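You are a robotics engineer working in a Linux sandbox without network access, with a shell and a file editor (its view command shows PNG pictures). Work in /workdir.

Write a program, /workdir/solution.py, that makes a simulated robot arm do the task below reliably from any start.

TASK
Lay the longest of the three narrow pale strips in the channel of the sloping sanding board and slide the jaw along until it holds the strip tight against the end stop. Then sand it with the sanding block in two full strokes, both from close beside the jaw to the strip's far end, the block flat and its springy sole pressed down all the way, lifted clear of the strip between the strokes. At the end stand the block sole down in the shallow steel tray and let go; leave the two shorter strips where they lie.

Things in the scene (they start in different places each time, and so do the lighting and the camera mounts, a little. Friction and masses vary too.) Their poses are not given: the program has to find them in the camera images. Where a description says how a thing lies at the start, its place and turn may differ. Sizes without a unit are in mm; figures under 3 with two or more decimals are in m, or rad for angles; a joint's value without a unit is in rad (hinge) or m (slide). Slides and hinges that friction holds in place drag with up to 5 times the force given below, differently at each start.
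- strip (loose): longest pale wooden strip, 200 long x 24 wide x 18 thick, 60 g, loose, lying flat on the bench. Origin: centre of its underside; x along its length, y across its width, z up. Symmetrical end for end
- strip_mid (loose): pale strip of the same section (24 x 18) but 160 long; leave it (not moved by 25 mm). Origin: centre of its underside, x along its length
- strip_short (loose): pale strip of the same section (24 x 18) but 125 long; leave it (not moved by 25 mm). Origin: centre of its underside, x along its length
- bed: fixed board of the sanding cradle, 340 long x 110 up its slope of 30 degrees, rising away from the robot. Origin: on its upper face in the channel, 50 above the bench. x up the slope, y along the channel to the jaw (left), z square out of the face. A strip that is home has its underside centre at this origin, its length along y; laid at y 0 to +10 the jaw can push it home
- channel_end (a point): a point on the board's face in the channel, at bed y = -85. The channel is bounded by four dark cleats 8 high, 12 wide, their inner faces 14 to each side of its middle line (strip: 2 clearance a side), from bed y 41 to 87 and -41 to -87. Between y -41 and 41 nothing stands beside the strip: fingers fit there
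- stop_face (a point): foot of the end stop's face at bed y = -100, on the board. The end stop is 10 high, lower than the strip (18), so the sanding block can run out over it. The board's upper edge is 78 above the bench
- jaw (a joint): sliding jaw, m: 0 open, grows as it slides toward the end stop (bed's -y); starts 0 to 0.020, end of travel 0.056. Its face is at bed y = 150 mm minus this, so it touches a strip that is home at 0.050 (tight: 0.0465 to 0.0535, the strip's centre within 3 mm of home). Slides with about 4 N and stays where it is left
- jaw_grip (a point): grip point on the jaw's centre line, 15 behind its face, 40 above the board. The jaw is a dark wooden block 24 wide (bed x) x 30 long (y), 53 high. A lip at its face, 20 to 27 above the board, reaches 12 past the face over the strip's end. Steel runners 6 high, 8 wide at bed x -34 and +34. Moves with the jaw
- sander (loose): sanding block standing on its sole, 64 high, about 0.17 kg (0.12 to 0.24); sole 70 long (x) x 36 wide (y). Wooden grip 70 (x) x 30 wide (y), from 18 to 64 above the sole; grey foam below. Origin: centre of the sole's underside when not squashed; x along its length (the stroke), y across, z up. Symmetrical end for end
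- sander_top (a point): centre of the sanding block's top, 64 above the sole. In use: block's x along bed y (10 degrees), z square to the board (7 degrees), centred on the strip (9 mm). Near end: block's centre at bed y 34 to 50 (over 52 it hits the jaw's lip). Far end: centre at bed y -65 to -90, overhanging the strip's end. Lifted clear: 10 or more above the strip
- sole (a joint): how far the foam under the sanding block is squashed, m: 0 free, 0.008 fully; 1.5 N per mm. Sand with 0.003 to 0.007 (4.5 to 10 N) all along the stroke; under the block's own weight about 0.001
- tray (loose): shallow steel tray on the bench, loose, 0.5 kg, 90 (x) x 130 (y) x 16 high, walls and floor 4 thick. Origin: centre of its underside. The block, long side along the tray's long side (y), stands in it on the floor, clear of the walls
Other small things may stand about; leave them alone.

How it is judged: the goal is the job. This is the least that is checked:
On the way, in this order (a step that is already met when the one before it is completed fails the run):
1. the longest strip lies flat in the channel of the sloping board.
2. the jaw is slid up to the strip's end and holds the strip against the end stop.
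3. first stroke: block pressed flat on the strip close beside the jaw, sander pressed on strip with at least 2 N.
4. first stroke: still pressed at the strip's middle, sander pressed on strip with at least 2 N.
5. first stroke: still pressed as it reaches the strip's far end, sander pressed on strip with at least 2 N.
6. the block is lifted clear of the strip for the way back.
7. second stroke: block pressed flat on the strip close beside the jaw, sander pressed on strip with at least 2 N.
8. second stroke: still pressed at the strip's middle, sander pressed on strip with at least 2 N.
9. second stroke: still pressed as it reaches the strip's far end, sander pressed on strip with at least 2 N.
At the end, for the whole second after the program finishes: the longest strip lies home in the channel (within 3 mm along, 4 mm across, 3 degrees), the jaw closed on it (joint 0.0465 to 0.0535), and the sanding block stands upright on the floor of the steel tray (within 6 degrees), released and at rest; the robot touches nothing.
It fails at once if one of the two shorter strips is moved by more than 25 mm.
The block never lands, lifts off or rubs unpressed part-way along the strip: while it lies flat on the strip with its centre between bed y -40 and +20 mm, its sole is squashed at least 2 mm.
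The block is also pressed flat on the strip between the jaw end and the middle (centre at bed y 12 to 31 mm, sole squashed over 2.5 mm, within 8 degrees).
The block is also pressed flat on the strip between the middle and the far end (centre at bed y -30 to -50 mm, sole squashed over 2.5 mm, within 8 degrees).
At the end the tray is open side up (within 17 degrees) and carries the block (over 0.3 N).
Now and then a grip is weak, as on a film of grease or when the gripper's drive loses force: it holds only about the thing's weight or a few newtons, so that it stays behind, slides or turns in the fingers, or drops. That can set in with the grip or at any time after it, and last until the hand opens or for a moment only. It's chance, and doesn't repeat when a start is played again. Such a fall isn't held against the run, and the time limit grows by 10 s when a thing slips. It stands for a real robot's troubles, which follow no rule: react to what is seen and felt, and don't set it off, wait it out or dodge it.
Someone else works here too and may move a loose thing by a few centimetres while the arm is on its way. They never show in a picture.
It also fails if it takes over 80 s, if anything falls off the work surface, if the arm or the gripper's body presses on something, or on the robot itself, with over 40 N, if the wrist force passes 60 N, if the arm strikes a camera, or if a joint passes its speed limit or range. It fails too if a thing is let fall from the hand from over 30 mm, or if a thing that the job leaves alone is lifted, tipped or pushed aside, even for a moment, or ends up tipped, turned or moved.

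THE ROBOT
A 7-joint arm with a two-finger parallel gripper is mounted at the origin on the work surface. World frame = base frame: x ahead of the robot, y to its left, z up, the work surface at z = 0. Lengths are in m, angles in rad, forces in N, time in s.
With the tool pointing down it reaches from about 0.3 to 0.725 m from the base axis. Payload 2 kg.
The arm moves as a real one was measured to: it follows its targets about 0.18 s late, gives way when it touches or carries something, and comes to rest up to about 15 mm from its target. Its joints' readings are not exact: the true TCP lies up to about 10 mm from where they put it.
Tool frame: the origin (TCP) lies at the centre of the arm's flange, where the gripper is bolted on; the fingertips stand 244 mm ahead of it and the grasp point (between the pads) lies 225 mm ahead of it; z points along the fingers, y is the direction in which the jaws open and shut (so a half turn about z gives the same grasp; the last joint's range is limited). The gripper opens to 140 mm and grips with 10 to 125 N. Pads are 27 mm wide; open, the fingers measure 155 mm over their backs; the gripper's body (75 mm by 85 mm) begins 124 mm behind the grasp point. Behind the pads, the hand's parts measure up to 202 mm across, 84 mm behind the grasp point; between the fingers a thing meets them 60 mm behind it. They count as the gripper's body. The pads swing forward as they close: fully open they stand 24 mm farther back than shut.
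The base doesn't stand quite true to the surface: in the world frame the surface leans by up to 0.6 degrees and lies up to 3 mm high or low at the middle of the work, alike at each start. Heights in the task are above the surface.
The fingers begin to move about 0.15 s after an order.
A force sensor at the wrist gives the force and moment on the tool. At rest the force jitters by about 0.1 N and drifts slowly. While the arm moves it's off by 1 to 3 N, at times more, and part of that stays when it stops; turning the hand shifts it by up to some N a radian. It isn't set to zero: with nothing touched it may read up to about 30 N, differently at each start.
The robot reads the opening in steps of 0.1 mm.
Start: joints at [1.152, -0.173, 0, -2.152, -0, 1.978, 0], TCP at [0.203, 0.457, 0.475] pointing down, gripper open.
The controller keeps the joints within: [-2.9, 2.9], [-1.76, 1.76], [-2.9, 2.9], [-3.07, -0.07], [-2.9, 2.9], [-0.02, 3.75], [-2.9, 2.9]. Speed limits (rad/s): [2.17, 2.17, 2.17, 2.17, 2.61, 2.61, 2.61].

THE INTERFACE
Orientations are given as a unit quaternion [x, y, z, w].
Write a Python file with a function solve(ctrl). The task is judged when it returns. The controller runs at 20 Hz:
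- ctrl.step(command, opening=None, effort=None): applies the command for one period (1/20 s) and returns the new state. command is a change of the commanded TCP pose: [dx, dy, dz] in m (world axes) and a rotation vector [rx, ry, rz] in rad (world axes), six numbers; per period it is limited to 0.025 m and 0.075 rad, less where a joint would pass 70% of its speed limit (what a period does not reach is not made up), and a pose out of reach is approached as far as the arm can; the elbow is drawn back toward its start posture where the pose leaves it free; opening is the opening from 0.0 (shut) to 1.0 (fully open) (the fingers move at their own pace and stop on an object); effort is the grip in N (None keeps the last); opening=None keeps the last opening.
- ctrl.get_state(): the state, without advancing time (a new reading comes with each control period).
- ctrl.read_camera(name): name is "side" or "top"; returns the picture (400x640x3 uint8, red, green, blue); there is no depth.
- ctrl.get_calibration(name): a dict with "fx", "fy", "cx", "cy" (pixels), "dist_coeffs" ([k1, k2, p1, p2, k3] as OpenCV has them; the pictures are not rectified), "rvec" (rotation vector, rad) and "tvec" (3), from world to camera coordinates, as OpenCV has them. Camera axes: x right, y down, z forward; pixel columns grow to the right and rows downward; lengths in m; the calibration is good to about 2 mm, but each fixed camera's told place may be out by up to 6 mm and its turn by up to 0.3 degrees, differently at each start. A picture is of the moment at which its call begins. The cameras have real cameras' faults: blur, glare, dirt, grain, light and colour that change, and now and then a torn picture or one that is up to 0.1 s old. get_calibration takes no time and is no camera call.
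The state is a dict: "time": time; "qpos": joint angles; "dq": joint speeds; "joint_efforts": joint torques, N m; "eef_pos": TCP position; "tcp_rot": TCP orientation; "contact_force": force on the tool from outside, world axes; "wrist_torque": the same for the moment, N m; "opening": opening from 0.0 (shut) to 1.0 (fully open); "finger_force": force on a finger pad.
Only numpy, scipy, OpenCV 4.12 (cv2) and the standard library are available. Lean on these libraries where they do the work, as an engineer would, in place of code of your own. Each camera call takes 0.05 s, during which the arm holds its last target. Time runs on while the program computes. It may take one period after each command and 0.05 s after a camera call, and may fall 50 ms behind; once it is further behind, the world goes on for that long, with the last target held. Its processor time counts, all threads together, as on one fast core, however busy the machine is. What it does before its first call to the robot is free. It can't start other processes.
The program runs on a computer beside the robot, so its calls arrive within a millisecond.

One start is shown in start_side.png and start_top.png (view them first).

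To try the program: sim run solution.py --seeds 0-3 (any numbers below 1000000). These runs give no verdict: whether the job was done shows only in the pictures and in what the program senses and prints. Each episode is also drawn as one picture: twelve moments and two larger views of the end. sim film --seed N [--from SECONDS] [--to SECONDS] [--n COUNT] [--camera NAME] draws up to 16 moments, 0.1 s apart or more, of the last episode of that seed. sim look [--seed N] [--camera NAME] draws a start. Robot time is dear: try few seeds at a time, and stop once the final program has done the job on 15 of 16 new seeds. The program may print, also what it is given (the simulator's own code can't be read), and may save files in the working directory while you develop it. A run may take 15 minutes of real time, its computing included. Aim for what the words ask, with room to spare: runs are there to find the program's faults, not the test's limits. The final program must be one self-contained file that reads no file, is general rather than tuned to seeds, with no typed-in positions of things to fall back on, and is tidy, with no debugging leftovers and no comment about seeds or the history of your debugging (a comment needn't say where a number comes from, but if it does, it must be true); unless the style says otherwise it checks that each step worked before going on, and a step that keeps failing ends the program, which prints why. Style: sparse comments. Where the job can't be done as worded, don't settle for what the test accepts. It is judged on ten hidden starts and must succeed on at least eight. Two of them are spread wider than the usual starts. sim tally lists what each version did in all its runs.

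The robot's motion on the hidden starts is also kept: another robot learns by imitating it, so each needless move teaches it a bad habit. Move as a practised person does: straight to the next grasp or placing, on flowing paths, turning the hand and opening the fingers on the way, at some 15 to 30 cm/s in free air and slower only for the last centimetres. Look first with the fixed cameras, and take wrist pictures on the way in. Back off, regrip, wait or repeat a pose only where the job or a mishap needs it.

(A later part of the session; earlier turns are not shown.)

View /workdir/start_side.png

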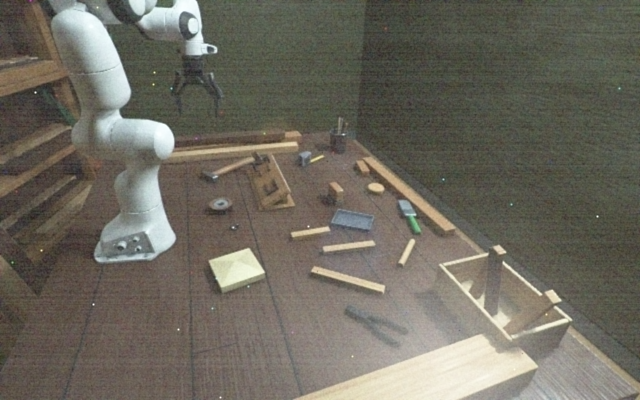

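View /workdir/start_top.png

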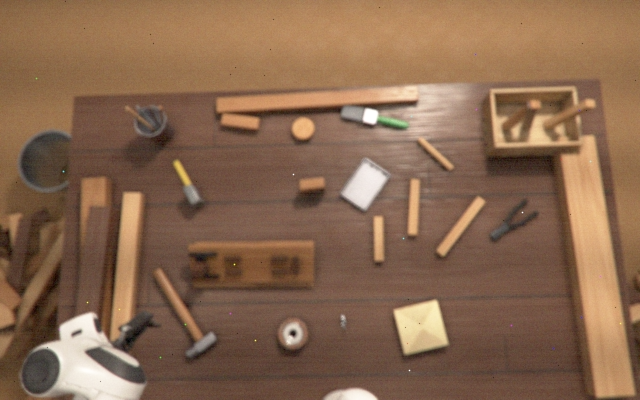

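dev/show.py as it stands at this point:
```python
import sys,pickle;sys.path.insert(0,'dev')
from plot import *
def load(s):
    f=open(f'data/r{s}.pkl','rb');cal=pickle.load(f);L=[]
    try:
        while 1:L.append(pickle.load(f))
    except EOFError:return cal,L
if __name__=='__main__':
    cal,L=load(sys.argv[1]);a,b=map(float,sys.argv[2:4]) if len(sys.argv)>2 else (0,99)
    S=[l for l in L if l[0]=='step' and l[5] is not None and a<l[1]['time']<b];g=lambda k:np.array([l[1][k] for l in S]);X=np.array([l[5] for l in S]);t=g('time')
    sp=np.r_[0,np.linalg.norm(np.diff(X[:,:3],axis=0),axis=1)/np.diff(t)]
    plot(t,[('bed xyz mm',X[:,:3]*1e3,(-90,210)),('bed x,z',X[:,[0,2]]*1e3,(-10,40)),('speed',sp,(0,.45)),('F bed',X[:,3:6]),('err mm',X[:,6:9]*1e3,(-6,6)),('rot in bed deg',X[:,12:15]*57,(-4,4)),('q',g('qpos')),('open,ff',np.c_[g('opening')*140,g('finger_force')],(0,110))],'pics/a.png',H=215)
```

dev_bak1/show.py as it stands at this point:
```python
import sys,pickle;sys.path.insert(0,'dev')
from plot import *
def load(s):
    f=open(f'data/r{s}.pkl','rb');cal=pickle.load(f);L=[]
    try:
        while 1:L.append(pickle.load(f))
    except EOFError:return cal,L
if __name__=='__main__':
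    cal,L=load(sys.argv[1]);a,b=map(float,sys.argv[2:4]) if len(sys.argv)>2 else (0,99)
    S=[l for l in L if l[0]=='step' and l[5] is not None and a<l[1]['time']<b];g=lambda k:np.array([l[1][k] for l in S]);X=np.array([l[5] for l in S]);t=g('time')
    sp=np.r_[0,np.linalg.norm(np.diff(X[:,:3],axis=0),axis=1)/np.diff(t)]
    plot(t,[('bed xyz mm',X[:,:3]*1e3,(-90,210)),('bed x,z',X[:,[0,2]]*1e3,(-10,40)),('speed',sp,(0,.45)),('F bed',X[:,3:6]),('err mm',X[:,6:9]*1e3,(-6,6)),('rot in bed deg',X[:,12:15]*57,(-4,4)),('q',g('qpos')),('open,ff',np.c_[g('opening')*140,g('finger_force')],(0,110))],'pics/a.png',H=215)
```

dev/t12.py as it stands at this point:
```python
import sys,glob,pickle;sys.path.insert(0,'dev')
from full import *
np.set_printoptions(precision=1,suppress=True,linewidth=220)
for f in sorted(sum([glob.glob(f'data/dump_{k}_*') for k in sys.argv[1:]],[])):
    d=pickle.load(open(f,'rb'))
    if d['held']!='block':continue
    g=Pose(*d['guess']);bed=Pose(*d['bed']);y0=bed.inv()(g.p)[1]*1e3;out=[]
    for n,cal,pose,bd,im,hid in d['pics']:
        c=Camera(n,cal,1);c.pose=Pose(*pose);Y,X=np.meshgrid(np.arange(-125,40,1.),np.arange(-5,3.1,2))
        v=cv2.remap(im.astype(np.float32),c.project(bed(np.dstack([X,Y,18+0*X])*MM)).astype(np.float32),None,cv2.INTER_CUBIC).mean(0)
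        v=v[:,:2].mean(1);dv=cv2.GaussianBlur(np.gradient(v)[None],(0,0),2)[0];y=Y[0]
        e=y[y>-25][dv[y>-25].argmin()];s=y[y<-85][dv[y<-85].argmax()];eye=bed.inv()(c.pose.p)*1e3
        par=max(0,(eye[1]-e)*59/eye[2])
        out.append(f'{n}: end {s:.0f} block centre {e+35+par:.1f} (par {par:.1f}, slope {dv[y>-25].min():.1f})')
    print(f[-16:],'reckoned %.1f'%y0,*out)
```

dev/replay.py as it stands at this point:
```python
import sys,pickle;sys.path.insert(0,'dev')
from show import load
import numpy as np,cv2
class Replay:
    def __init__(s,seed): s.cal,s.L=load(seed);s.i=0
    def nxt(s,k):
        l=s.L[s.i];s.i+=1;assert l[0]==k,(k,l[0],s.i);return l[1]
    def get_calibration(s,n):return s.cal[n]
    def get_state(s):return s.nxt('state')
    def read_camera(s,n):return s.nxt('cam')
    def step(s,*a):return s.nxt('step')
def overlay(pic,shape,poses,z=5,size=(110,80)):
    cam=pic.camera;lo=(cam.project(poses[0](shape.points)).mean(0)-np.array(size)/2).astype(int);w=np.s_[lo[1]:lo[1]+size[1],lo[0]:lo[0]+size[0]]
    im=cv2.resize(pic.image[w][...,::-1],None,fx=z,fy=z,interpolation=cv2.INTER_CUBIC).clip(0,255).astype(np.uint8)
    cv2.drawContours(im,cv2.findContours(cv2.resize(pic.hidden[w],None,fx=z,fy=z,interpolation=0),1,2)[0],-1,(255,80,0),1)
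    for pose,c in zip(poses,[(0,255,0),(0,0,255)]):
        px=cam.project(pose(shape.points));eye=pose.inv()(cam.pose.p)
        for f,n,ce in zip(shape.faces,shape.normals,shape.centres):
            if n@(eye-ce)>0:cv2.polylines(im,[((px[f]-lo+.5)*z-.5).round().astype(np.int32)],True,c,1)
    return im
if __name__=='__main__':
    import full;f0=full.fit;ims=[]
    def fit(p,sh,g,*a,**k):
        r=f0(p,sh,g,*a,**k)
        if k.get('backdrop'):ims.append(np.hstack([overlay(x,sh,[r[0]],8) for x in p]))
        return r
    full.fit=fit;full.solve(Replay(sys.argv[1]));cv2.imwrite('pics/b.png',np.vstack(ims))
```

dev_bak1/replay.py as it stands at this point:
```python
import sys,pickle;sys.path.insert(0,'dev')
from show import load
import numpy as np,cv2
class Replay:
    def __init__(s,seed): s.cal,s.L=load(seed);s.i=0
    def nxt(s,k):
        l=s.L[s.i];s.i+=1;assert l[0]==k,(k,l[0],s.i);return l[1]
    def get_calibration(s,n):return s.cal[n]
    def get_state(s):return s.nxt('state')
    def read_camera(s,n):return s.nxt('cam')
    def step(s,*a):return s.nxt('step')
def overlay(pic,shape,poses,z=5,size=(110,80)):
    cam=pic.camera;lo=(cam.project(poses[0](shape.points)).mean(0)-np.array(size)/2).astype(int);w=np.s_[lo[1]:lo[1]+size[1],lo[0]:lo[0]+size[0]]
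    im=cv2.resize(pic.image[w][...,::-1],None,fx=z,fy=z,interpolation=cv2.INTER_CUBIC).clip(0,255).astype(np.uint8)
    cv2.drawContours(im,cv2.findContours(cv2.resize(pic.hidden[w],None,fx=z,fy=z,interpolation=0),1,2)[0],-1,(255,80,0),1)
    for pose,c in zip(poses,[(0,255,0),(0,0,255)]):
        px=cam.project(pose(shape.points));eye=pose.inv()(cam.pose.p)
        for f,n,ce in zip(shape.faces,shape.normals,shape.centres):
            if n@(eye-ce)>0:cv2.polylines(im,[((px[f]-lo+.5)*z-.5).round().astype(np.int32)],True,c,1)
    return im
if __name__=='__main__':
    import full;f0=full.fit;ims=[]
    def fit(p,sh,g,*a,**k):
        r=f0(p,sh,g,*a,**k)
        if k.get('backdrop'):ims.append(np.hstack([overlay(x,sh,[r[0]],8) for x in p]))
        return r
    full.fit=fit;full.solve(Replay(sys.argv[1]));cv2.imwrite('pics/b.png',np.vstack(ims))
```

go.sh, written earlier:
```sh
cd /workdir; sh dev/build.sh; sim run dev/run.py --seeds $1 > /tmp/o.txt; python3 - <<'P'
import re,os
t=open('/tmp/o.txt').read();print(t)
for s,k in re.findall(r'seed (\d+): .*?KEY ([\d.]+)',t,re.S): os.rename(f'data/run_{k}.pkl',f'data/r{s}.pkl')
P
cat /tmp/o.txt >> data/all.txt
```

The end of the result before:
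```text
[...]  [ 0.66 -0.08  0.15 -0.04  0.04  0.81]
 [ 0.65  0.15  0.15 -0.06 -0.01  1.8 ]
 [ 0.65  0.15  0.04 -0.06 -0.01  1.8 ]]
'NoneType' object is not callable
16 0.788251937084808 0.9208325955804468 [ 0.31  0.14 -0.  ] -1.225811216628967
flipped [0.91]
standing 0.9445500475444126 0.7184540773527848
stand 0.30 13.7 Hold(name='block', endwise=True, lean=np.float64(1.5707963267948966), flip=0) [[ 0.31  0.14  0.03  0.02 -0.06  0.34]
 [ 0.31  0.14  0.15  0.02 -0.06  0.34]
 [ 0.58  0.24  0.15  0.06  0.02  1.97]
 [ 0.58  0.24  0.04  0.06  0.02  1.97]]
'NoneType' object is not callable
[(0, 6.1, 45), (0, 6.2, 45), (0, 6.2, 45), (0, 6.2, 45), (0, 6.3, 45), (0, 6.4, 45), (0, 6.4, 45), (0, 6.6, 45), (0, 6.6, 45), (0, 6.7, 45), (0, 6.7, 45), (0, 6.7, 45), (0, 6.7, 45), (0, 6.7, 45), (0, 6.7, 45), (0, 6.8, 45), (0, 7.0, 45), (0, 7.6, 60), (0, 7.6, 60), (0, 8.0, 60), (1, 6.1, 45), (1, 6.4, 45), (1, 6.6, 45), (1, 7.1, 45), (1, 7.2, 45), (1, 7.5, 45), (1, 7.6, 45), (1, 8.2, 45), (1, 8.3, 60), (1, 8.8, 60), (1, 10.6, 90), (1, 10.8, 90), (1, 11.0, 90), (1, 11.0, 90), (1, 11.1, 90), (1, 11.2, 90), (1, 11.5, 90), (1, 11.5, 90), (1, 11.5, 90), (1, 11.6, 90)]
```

```bash
cd /workdir && printf '%s\n' "j.held=='block' and j.strokes==1 and w[1]>-0.03 and w[2]>0.03" > dev/faults.txt; sh dev/go.sh 16;  printf '%s\n' "j.held=='strip' and w[2]<0.05 and abs(w[1]-0.009)<0.02 and abs(w[0])<0.04" "j.held=='block' and z>0.11 and w[0]<0.17 and w[0]>0.05 and not j.near_source()" > dev/faults.txt; sh dev/go.sh 17
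```

```text
seed 16: ran (73.08 s, 2.03 s of it while the program computed)
  peaks (forces smoothed over 0.04 s; joint_speed as a share of its limit): {'wrist_N': 24.61, 'joint_speed': 0.57}; upsets: ['strip was moved 20 mm at 3.2 s']
  printed:
    KEY 1.3285
    plan 0.30 strip [4.65, 0.0, 0.0, 0.0, -0.94, 1.32]
      look 3.65 strip side 0.77 -> 0.96 [21.5 -2.8  0. ]
    touch [ 0.7 -0.2 -1.9]
    grasp 6.80 20.0 70
    in hand [0.6 0.  0.7]
    strip down 10.95 [-1.5 10.   2.5]
    wall 12.25 True [1.6 7.9 2.6] [-2.1 -0.1 12.2]
    check 14.25 0.91
      at [-0.9  2.7  1.7] [-0.1 -1.7]
    jaw end 16.40 y 134.5 push 20.0 drag 12.4
    plan 16.55 block [7.16, 1.0, 0.26, 0.0, -2.16, 0.57]
    grasp 21.07 68.0 73
    in hand [0.4 1.  0.2]
    stroke 26.48 surface 19.9 19.8
    INJECT 27.38 j.held=='block' and j.strokes==1 and w[1]>-0.03 and w[2]>0.03 [ 0.002 -0.021  0.038]
    28.5 s: the block slipped from the fingers
    found 31.98 block 0.88 [ 0.325  0.143 -0.   ] fallen 0.93
    stand 31.98 13.3 Hold(name='block', endwise=True, lean=np.float64(1.5707963267948966), flip=0) [[ 0.32  0.15  0.03 -0.   -0.06 -0.02]
     [ 0.32  0.15  0.15 -0.   -0.06 -0.02]
     [ 0.58  0.25  0.15  0.06  0.02  1.98]
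     [ 0.58  0.25  0.04  0.06  0.02  1.98]]
    grasp 35.35 66.7 71
    found 43.50 block 0.73 [ 0.664  0.451 -0.   ] fallen 0.94
    stand 43.50 7.4 Hold(name='block', endwise=True, lean=np.float64(0.7853981633974483), flip=0) [[ 0.58  0.24  0.02  0.78  0.33  1.97]
     [ 0.58  0.24  0.14  0.78  0.33  1.97]
     [ 0.58  0.24  0.17  0.56  0.56 -0.79]
     [ 0.58  0.24  0.06  0.56  0.56 -0.79]]
    grasp 47.65 66.8 71
    found 57.00 block 0.95 [ 0.574  0.243 -0.   ] fallen 0.77
    plan 57.00 block [6.89, 1.0, 0.26, 0.0, -1.95, 0.76]
    grasp 61.18 68.0 73
    in hand [0.8 1.1 0.2]
    stroke 66.58 surface 19.8 19.8
    tray 71.58 [ 0.3  1.5 -0.9]
    block check 0.90 [ -4.  -3.  -0.  -0.   0. -39.]
seed 16 drawn, picture: /workdir/pics/film_52_16.png
1 run

seed 17: ran (17.05 s, 0.8 s of it while the program computed)
  peaks (forces smoothed over 0.04 s; joint_speed as a share of its limit): {'wrist_N': 24.63, 'joint_speed': 0.34}
  printed:
    KEY 1.3688
    plan 0.30 strip [5.31, 0.0, 0.35, 0.0, -0.23, 0.61]
    touch [-0.5  0.4 -2.5]
    grasp 6.65 19.8 69
    in hand [ 0.3  0.4 -0.1]
    INJECT 9.25 j.held=='strip' and w[2]<0.05 and abs(w[1]-0.009)<0.02 and abs(w[0])<0.04 [0.012 0.007 0.047]
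    strip down 10.55 [-0.2  9.6 -0.6]
    wall 11.80 True [ 2.2  7.8 -0.3] [-1.6  0.6 10.8]
    check 13.75 0.86
      at [-1.5 14.2  2.2] [0.2 0.2]
    jaw end 15.50 y 143.5 push 20.7 drag 9.0
    Stopped: the jaw did not close on the strip
seed 17 drawn, picture: /workdir/pics/film_53_17.png
1 run
```

View /workdir/pics/film_53_17.png

```bash
cd /workdir && python3 dev/show.py 17 8.5 17; python3 dev/t12.py 1.3285
```

View /workdir/pics/a.png

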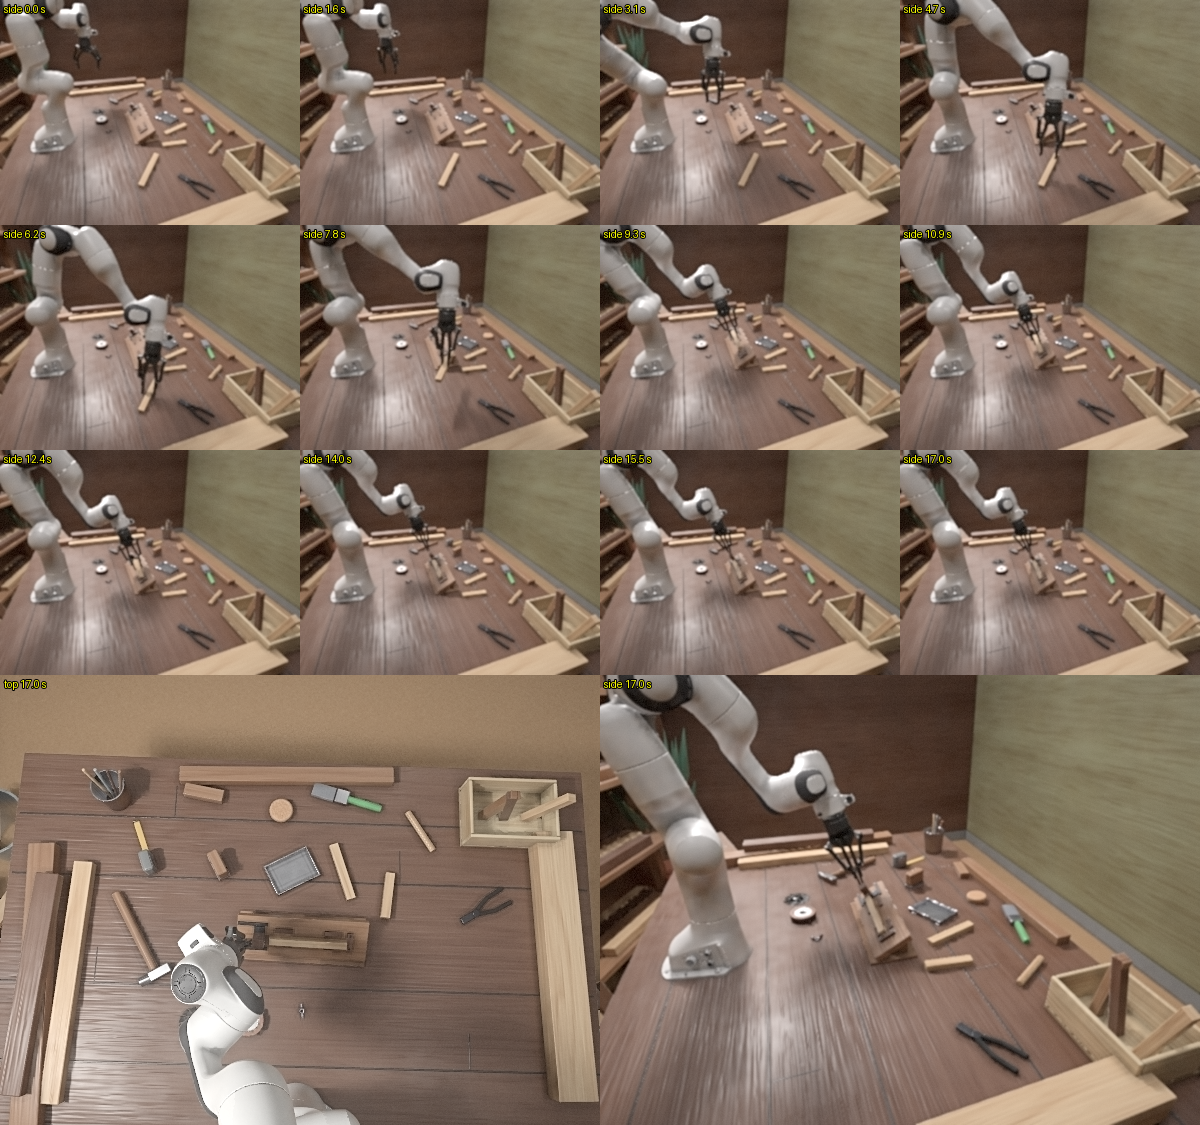

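```text
1.3285_064.6.pkl reckoned 42.8 top: end -102 block centre 18.0 (par 0.0, slope -0.5) side: end -113 block centre 42.0 (par 0.0, slope -3.8)
```

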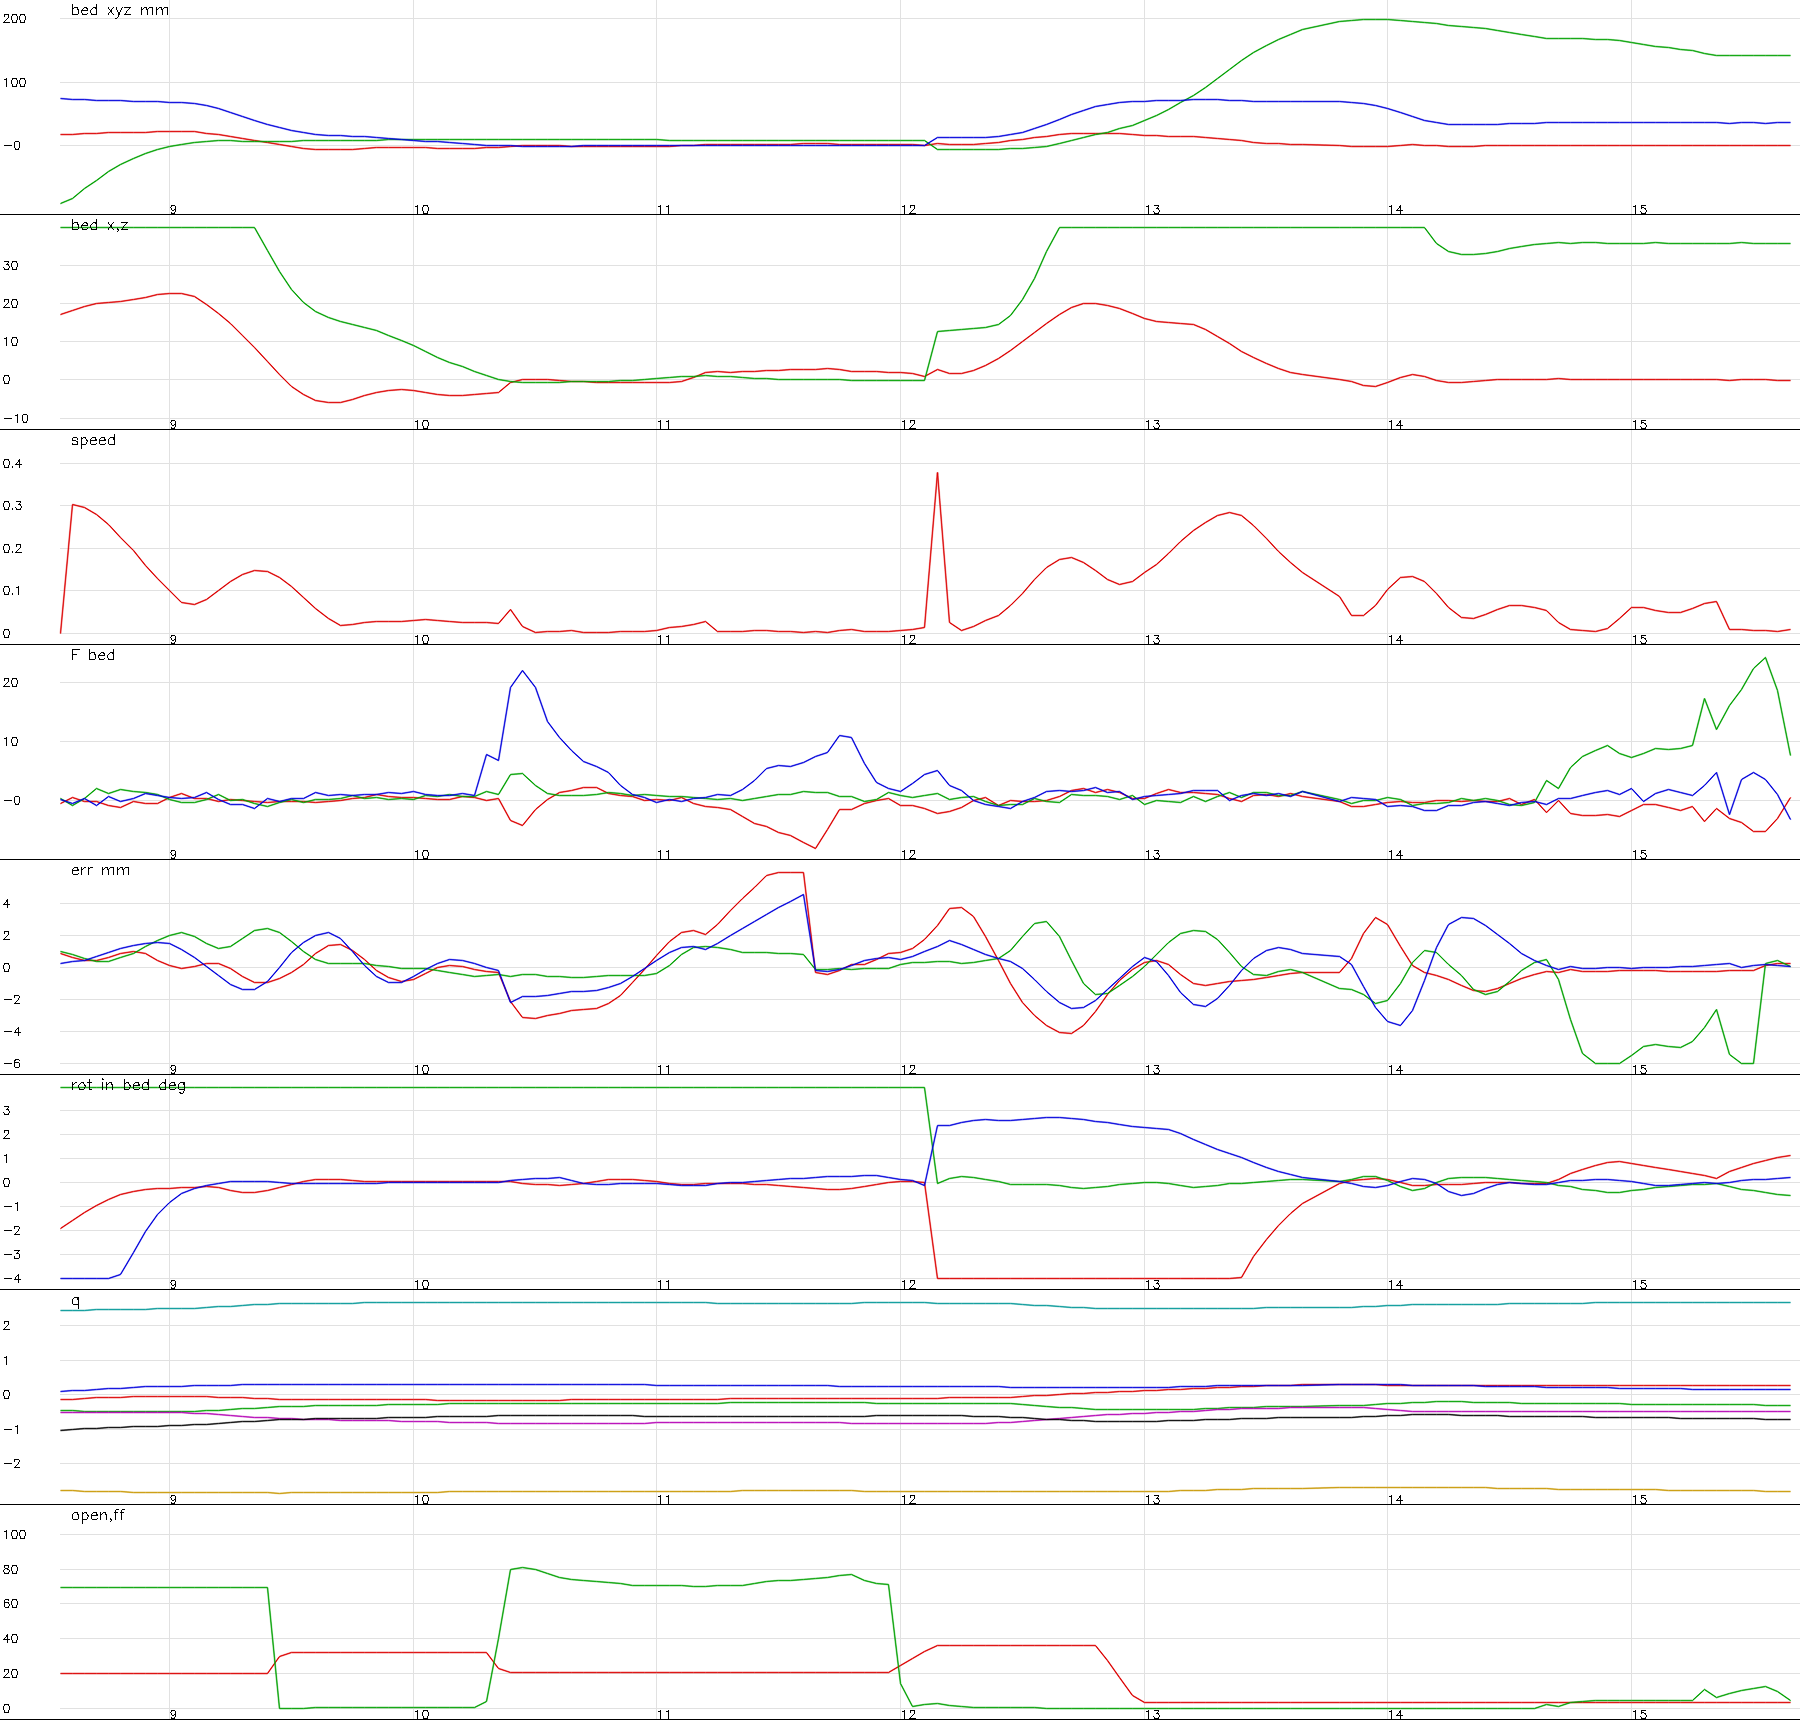

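```bash
cd /workdir && cat > dev/t14.py <<'E'
import sys;sys.path.insert(0,'dev')
from replay import *
import full
from full import *
np.set_printoptions(precision=1,suppress=True,linewidth=200);ims=[]
r=Replay(sys.argv[1]);j=Job(r);C=[l for l in r.L if l[0]=='cam'];bed=j.poses['bed']
for grp in (C[:2],C[-4:-2],C[-2:]):
    row=[]
    for l in sorted(grp,key=lambda l:l[2]):
        p=Picture(j.cameras[l[2]],[l[1]]);g=bed@Pose([0,0,0],ALONG_CHANNEL);sh=Shape((0,g.inv()(bed(box((-12,12),(-100,100),(0,18))))),(1,g.inv()(bed(box((-25,25),(-117,-100),(0,10))))),(2,g.inv()(bed(box((-12,12),(100,130),(0,53))))))
        row.append(overlay(p,sh,[g],6,(150,80)))
    ims.append(np.hstack(row))
cv2.imwrite('pics/b.png',np.vstack(ims))
E
OPENBLAS_NUM_THREADS=1 python3 dev/t14.py 17
```

View /workdir/pics/b.png

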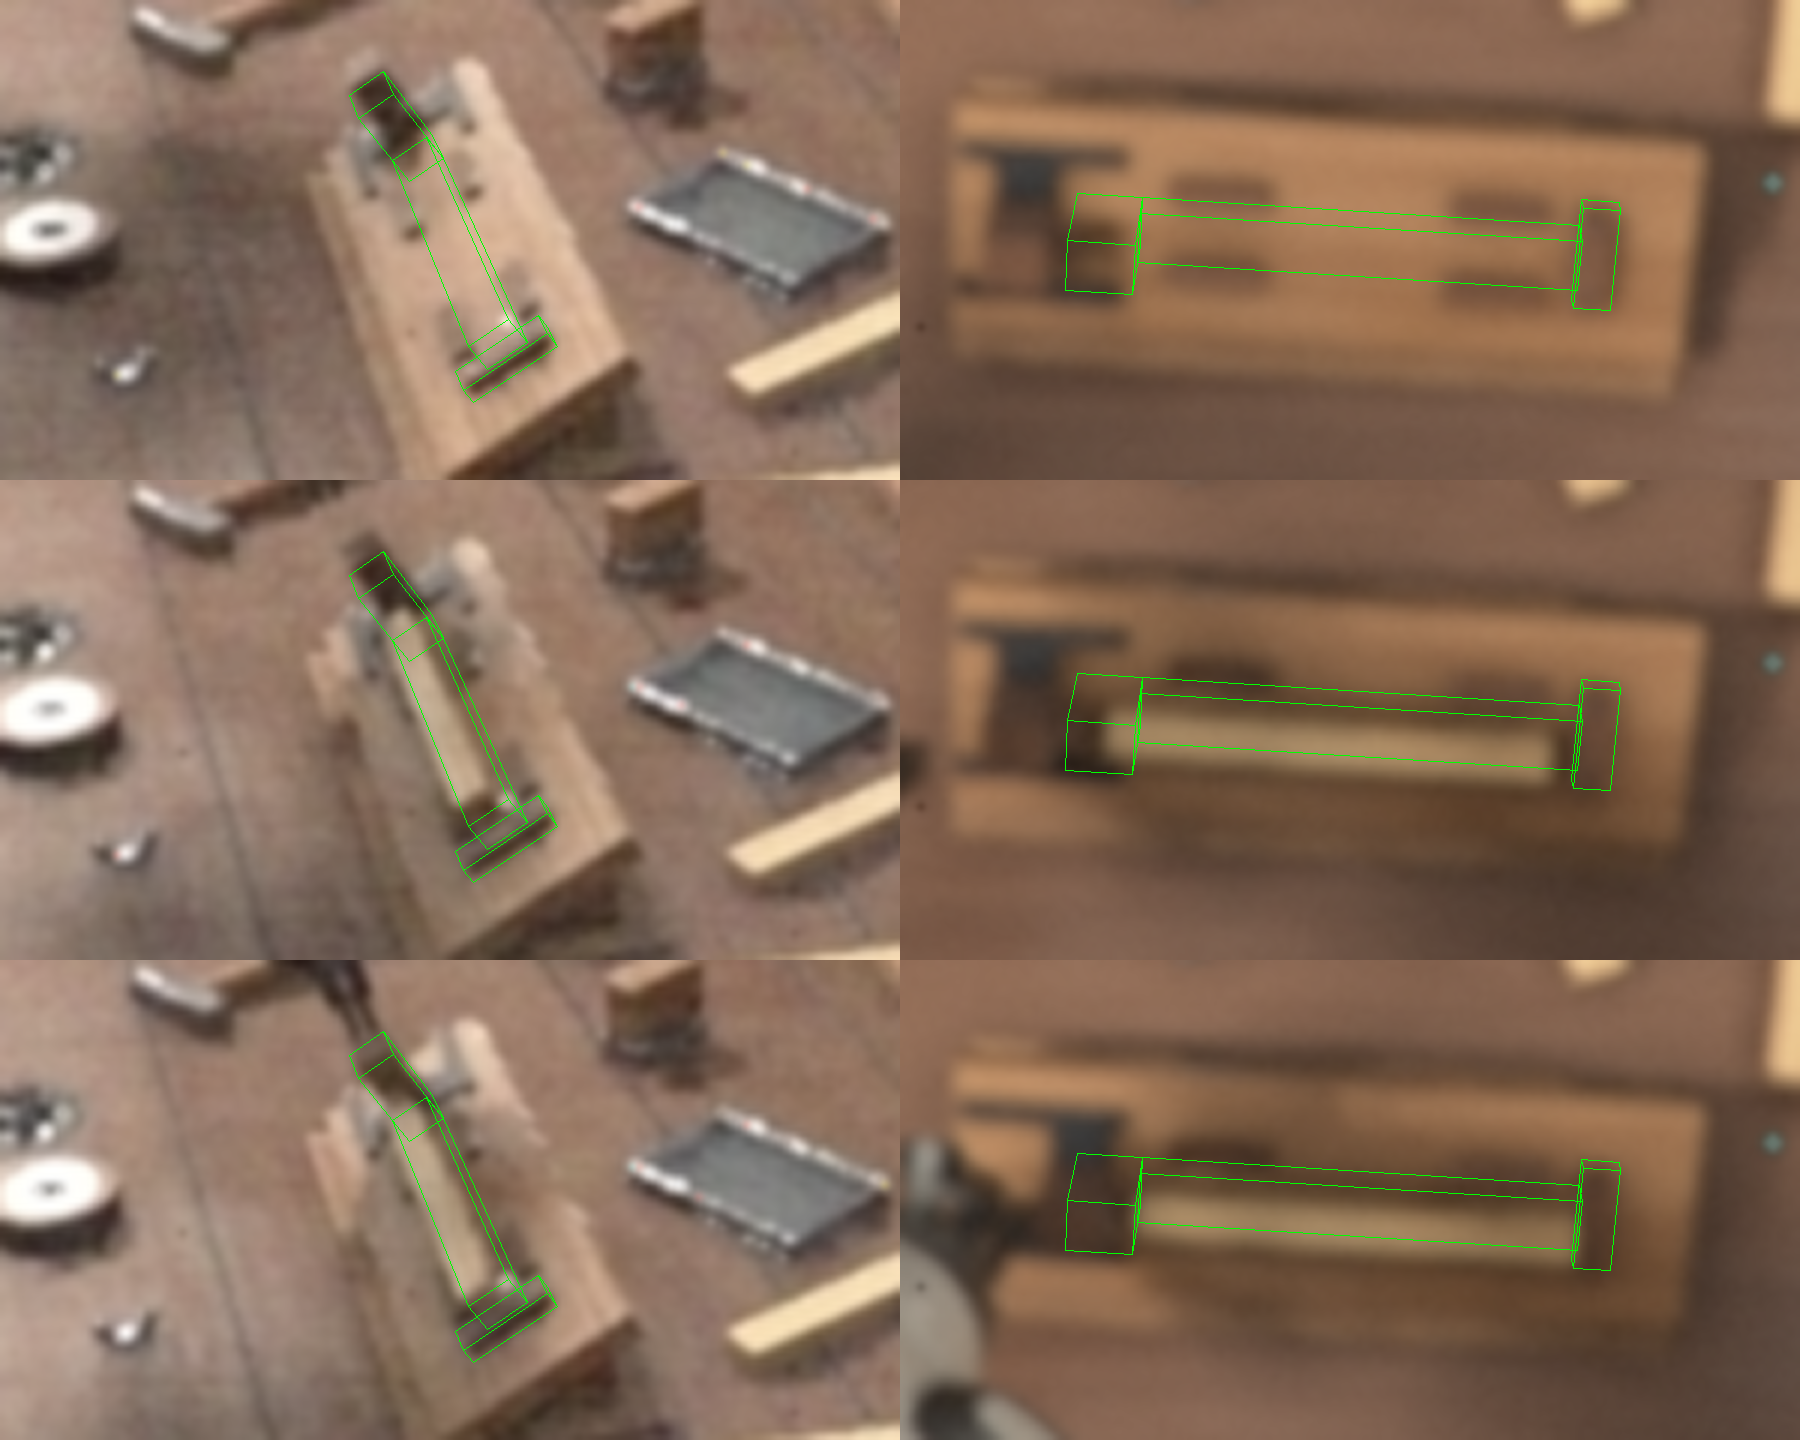

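```bash
cd /workdir && sim film --seed 17 --from 9.4 --to 13.2 --n 16 --camera side; cat > dev/t15.py <<'E'
import sys,glob,pickle;sys.path.insert(0,'dev')
from full import *
from replay import overlay
np.set_printoptions(precision=1,suppress=True,linewidth=200)
for f in sorted(glob.glob('data/dump_*')):
    d=pickle.load(open(f,'rb'));g=Pose(*d['guess']);bed=Pose(*d['bed'])
    if d['held'] or g.p[2]<.03:continue
    P=[]
    for n,cal,pose,bd,im,hid in d['pics']:
        c=Camera(n,cal,1.4 if n=='top' else 1.);c.pose=Pose(*pose);c.backdrop=bd.astype(np.float32);p=Picture(c,[im],hid);p.image=im.astype(np.float32);P.append(p)
    out=[]
    for sh in (LOOSE['strip'].shape,Shape((0,box((-100,100),(-9,9),(0,24))))):
        r,s=fit(P,sh,g,[0.008, 0.008, 0.006, 0.02, 0.04, 0.04],(2,2,1,1,0),g.R,True);l=bed.inv()@r
        out+=[l.p*1e3,round(l.R[2,1]*57,1),s*100,(bed.inv()(r([0,0,sh.points[:,2].max()])))[[0,2]]*1e3,'|']
    print(f[-16:-4],*out)
E
OPENBLAS_NUM_THREADS=1 python3 dev/t15.py
```

```text
picture: /workdir/pics/part_1_17.png
1.3267_014.8 [-1.8  1.8  0.2] 0.4 [93.4 90.3] [-1.6 18.2] | [-3.   2.  -3.5] -0.2 [86.6 86. ] [-3.1 20.5] |
1.3285_014.2 [-0.8  2.7  1.7] 0.0 [90.8 89.9] [-0.8 19.7] | [-1.5  2.7 -0.3] -0.1 [88.5 86.1] [-1.5 23.7] |
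1.3285_030.6 [-1.   4.   1.4] 0.1 [91.3 90.7] [-1.  19.4] | [-1.6  4.3 -0.6] -0.1 [89.1 87.6] [-1.6 23.4] |
1.3380_020.1 [-1.5  5.5  0.2] -0.1 [89.9 92. ] [-1.5 18.2] | [-2.1  5.1 -2.1] -0.4 [90.5 83.4] [-2.3 21.9] |
1.3394_014.8 [-1.   4.4  1.7] -0.2 [96.1 94. ] [-1.  19.7] | [0.6 3.5 0.9] -1.1 [94.6 83.3] [ 0.1 24.9] |
1.3448_023.8 [-0.7  8.2  2. ] 0.0 [95.4 91.2] [-0.7 20. ] | [-1.1  7.7  0.8] -0.2 [96.2 69.1] [-1.1 24.8] |
1.3476_013.1 [-1.2  7.7  1.2] 0.1 [94.7 88.3] [-1.2 19.2] | [-1.8  7.5 -0.6] -0.2 [94.7 88.7] [-1.8 23.4] |
1.3493_014.4 [-1.2  8.5  1.5] 0.1 [72.4 69.1] [-1.2 19.5] | [-2.9  8.1 -2.9] 0.0 [69.2 67. ] [-2.9 21.1] |
1.3493_014.6 [-1.4  7.2  1. ] 0.1 [72.2 68.7] [-1.3 19. ] | [-3.1  6.6 -3. ] 0.0 [68.4 66.2] [-3.1 21. ] |
1.3554_012.9 [-0.9  2.8  1.4] 0.2 [95.5 83.8] [-0.9 19.4] | [-1.8  2.9 -2.4] -0.3 [88.7 75.2] [-2.  21.6] |
1.3572_023.8 [-2.1  6.9 -0.5] 0.2 [86.7 82.6] [-2.  17.5] | [-3.1  6.8 -5.1] -0.3 [77.2 72.3] [-3.2 18.9] |
1.3645_014.4 [-1.9  6.2  1.8] -0.4 [94.1 83.8] [-2.  19.8] | [-0.9  5.8  0.4] -0.6 [94.2 80.2] [-1.1 24.4] |
1.3688_013.8 [-1.4 14.2  2.3] 0.2 [86.1 70. ] [-1.4 20.3] | [-3.2 14.  -1.2] -0.1 [86.2 86. ] [-3.2 22.8] |
1.3712_015.4 [-0.8  4.3  2.1] 0.1 [89.  75.1] [-0.8 20.1] | [-2.5  5.2 -2.2] -0.0 [85.  70.9] [-2.5 21.8] |
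1.3720_021.8 [-1.1  2.5  0. ] 0.5 [97.1 96.1] [-1. 18.] | [-2.1  2.4 -2.5] -0.0 [92.1 88.1] [-2.1 21.5] |
1.3725_013.0 [-0.9  6.   1.4] 0.3 [89.4 84.6] [-0.8 19.4] | [-3.2  7.2 -3.1] 0.1 [88.  80.8] [-3.2 20.9] |
1.3827_014.2 [0.1 2.2 2.2] 0.1 [85.1 94.6] [ 0.1 20.2] | [-0.7  2.4  0.8] -0.0 [82.5 89.7] [-0.7 24.8] |
1.3844_014.4 [-0.2  3.2  2.7] -0.2 [97.  86.6] [-0.3 20.7] | [0.1 3.1 2.4] -0.5 [97.1 72.3] [-0.1 26.4] |
```

View /workdir/pics/part_1_17.png

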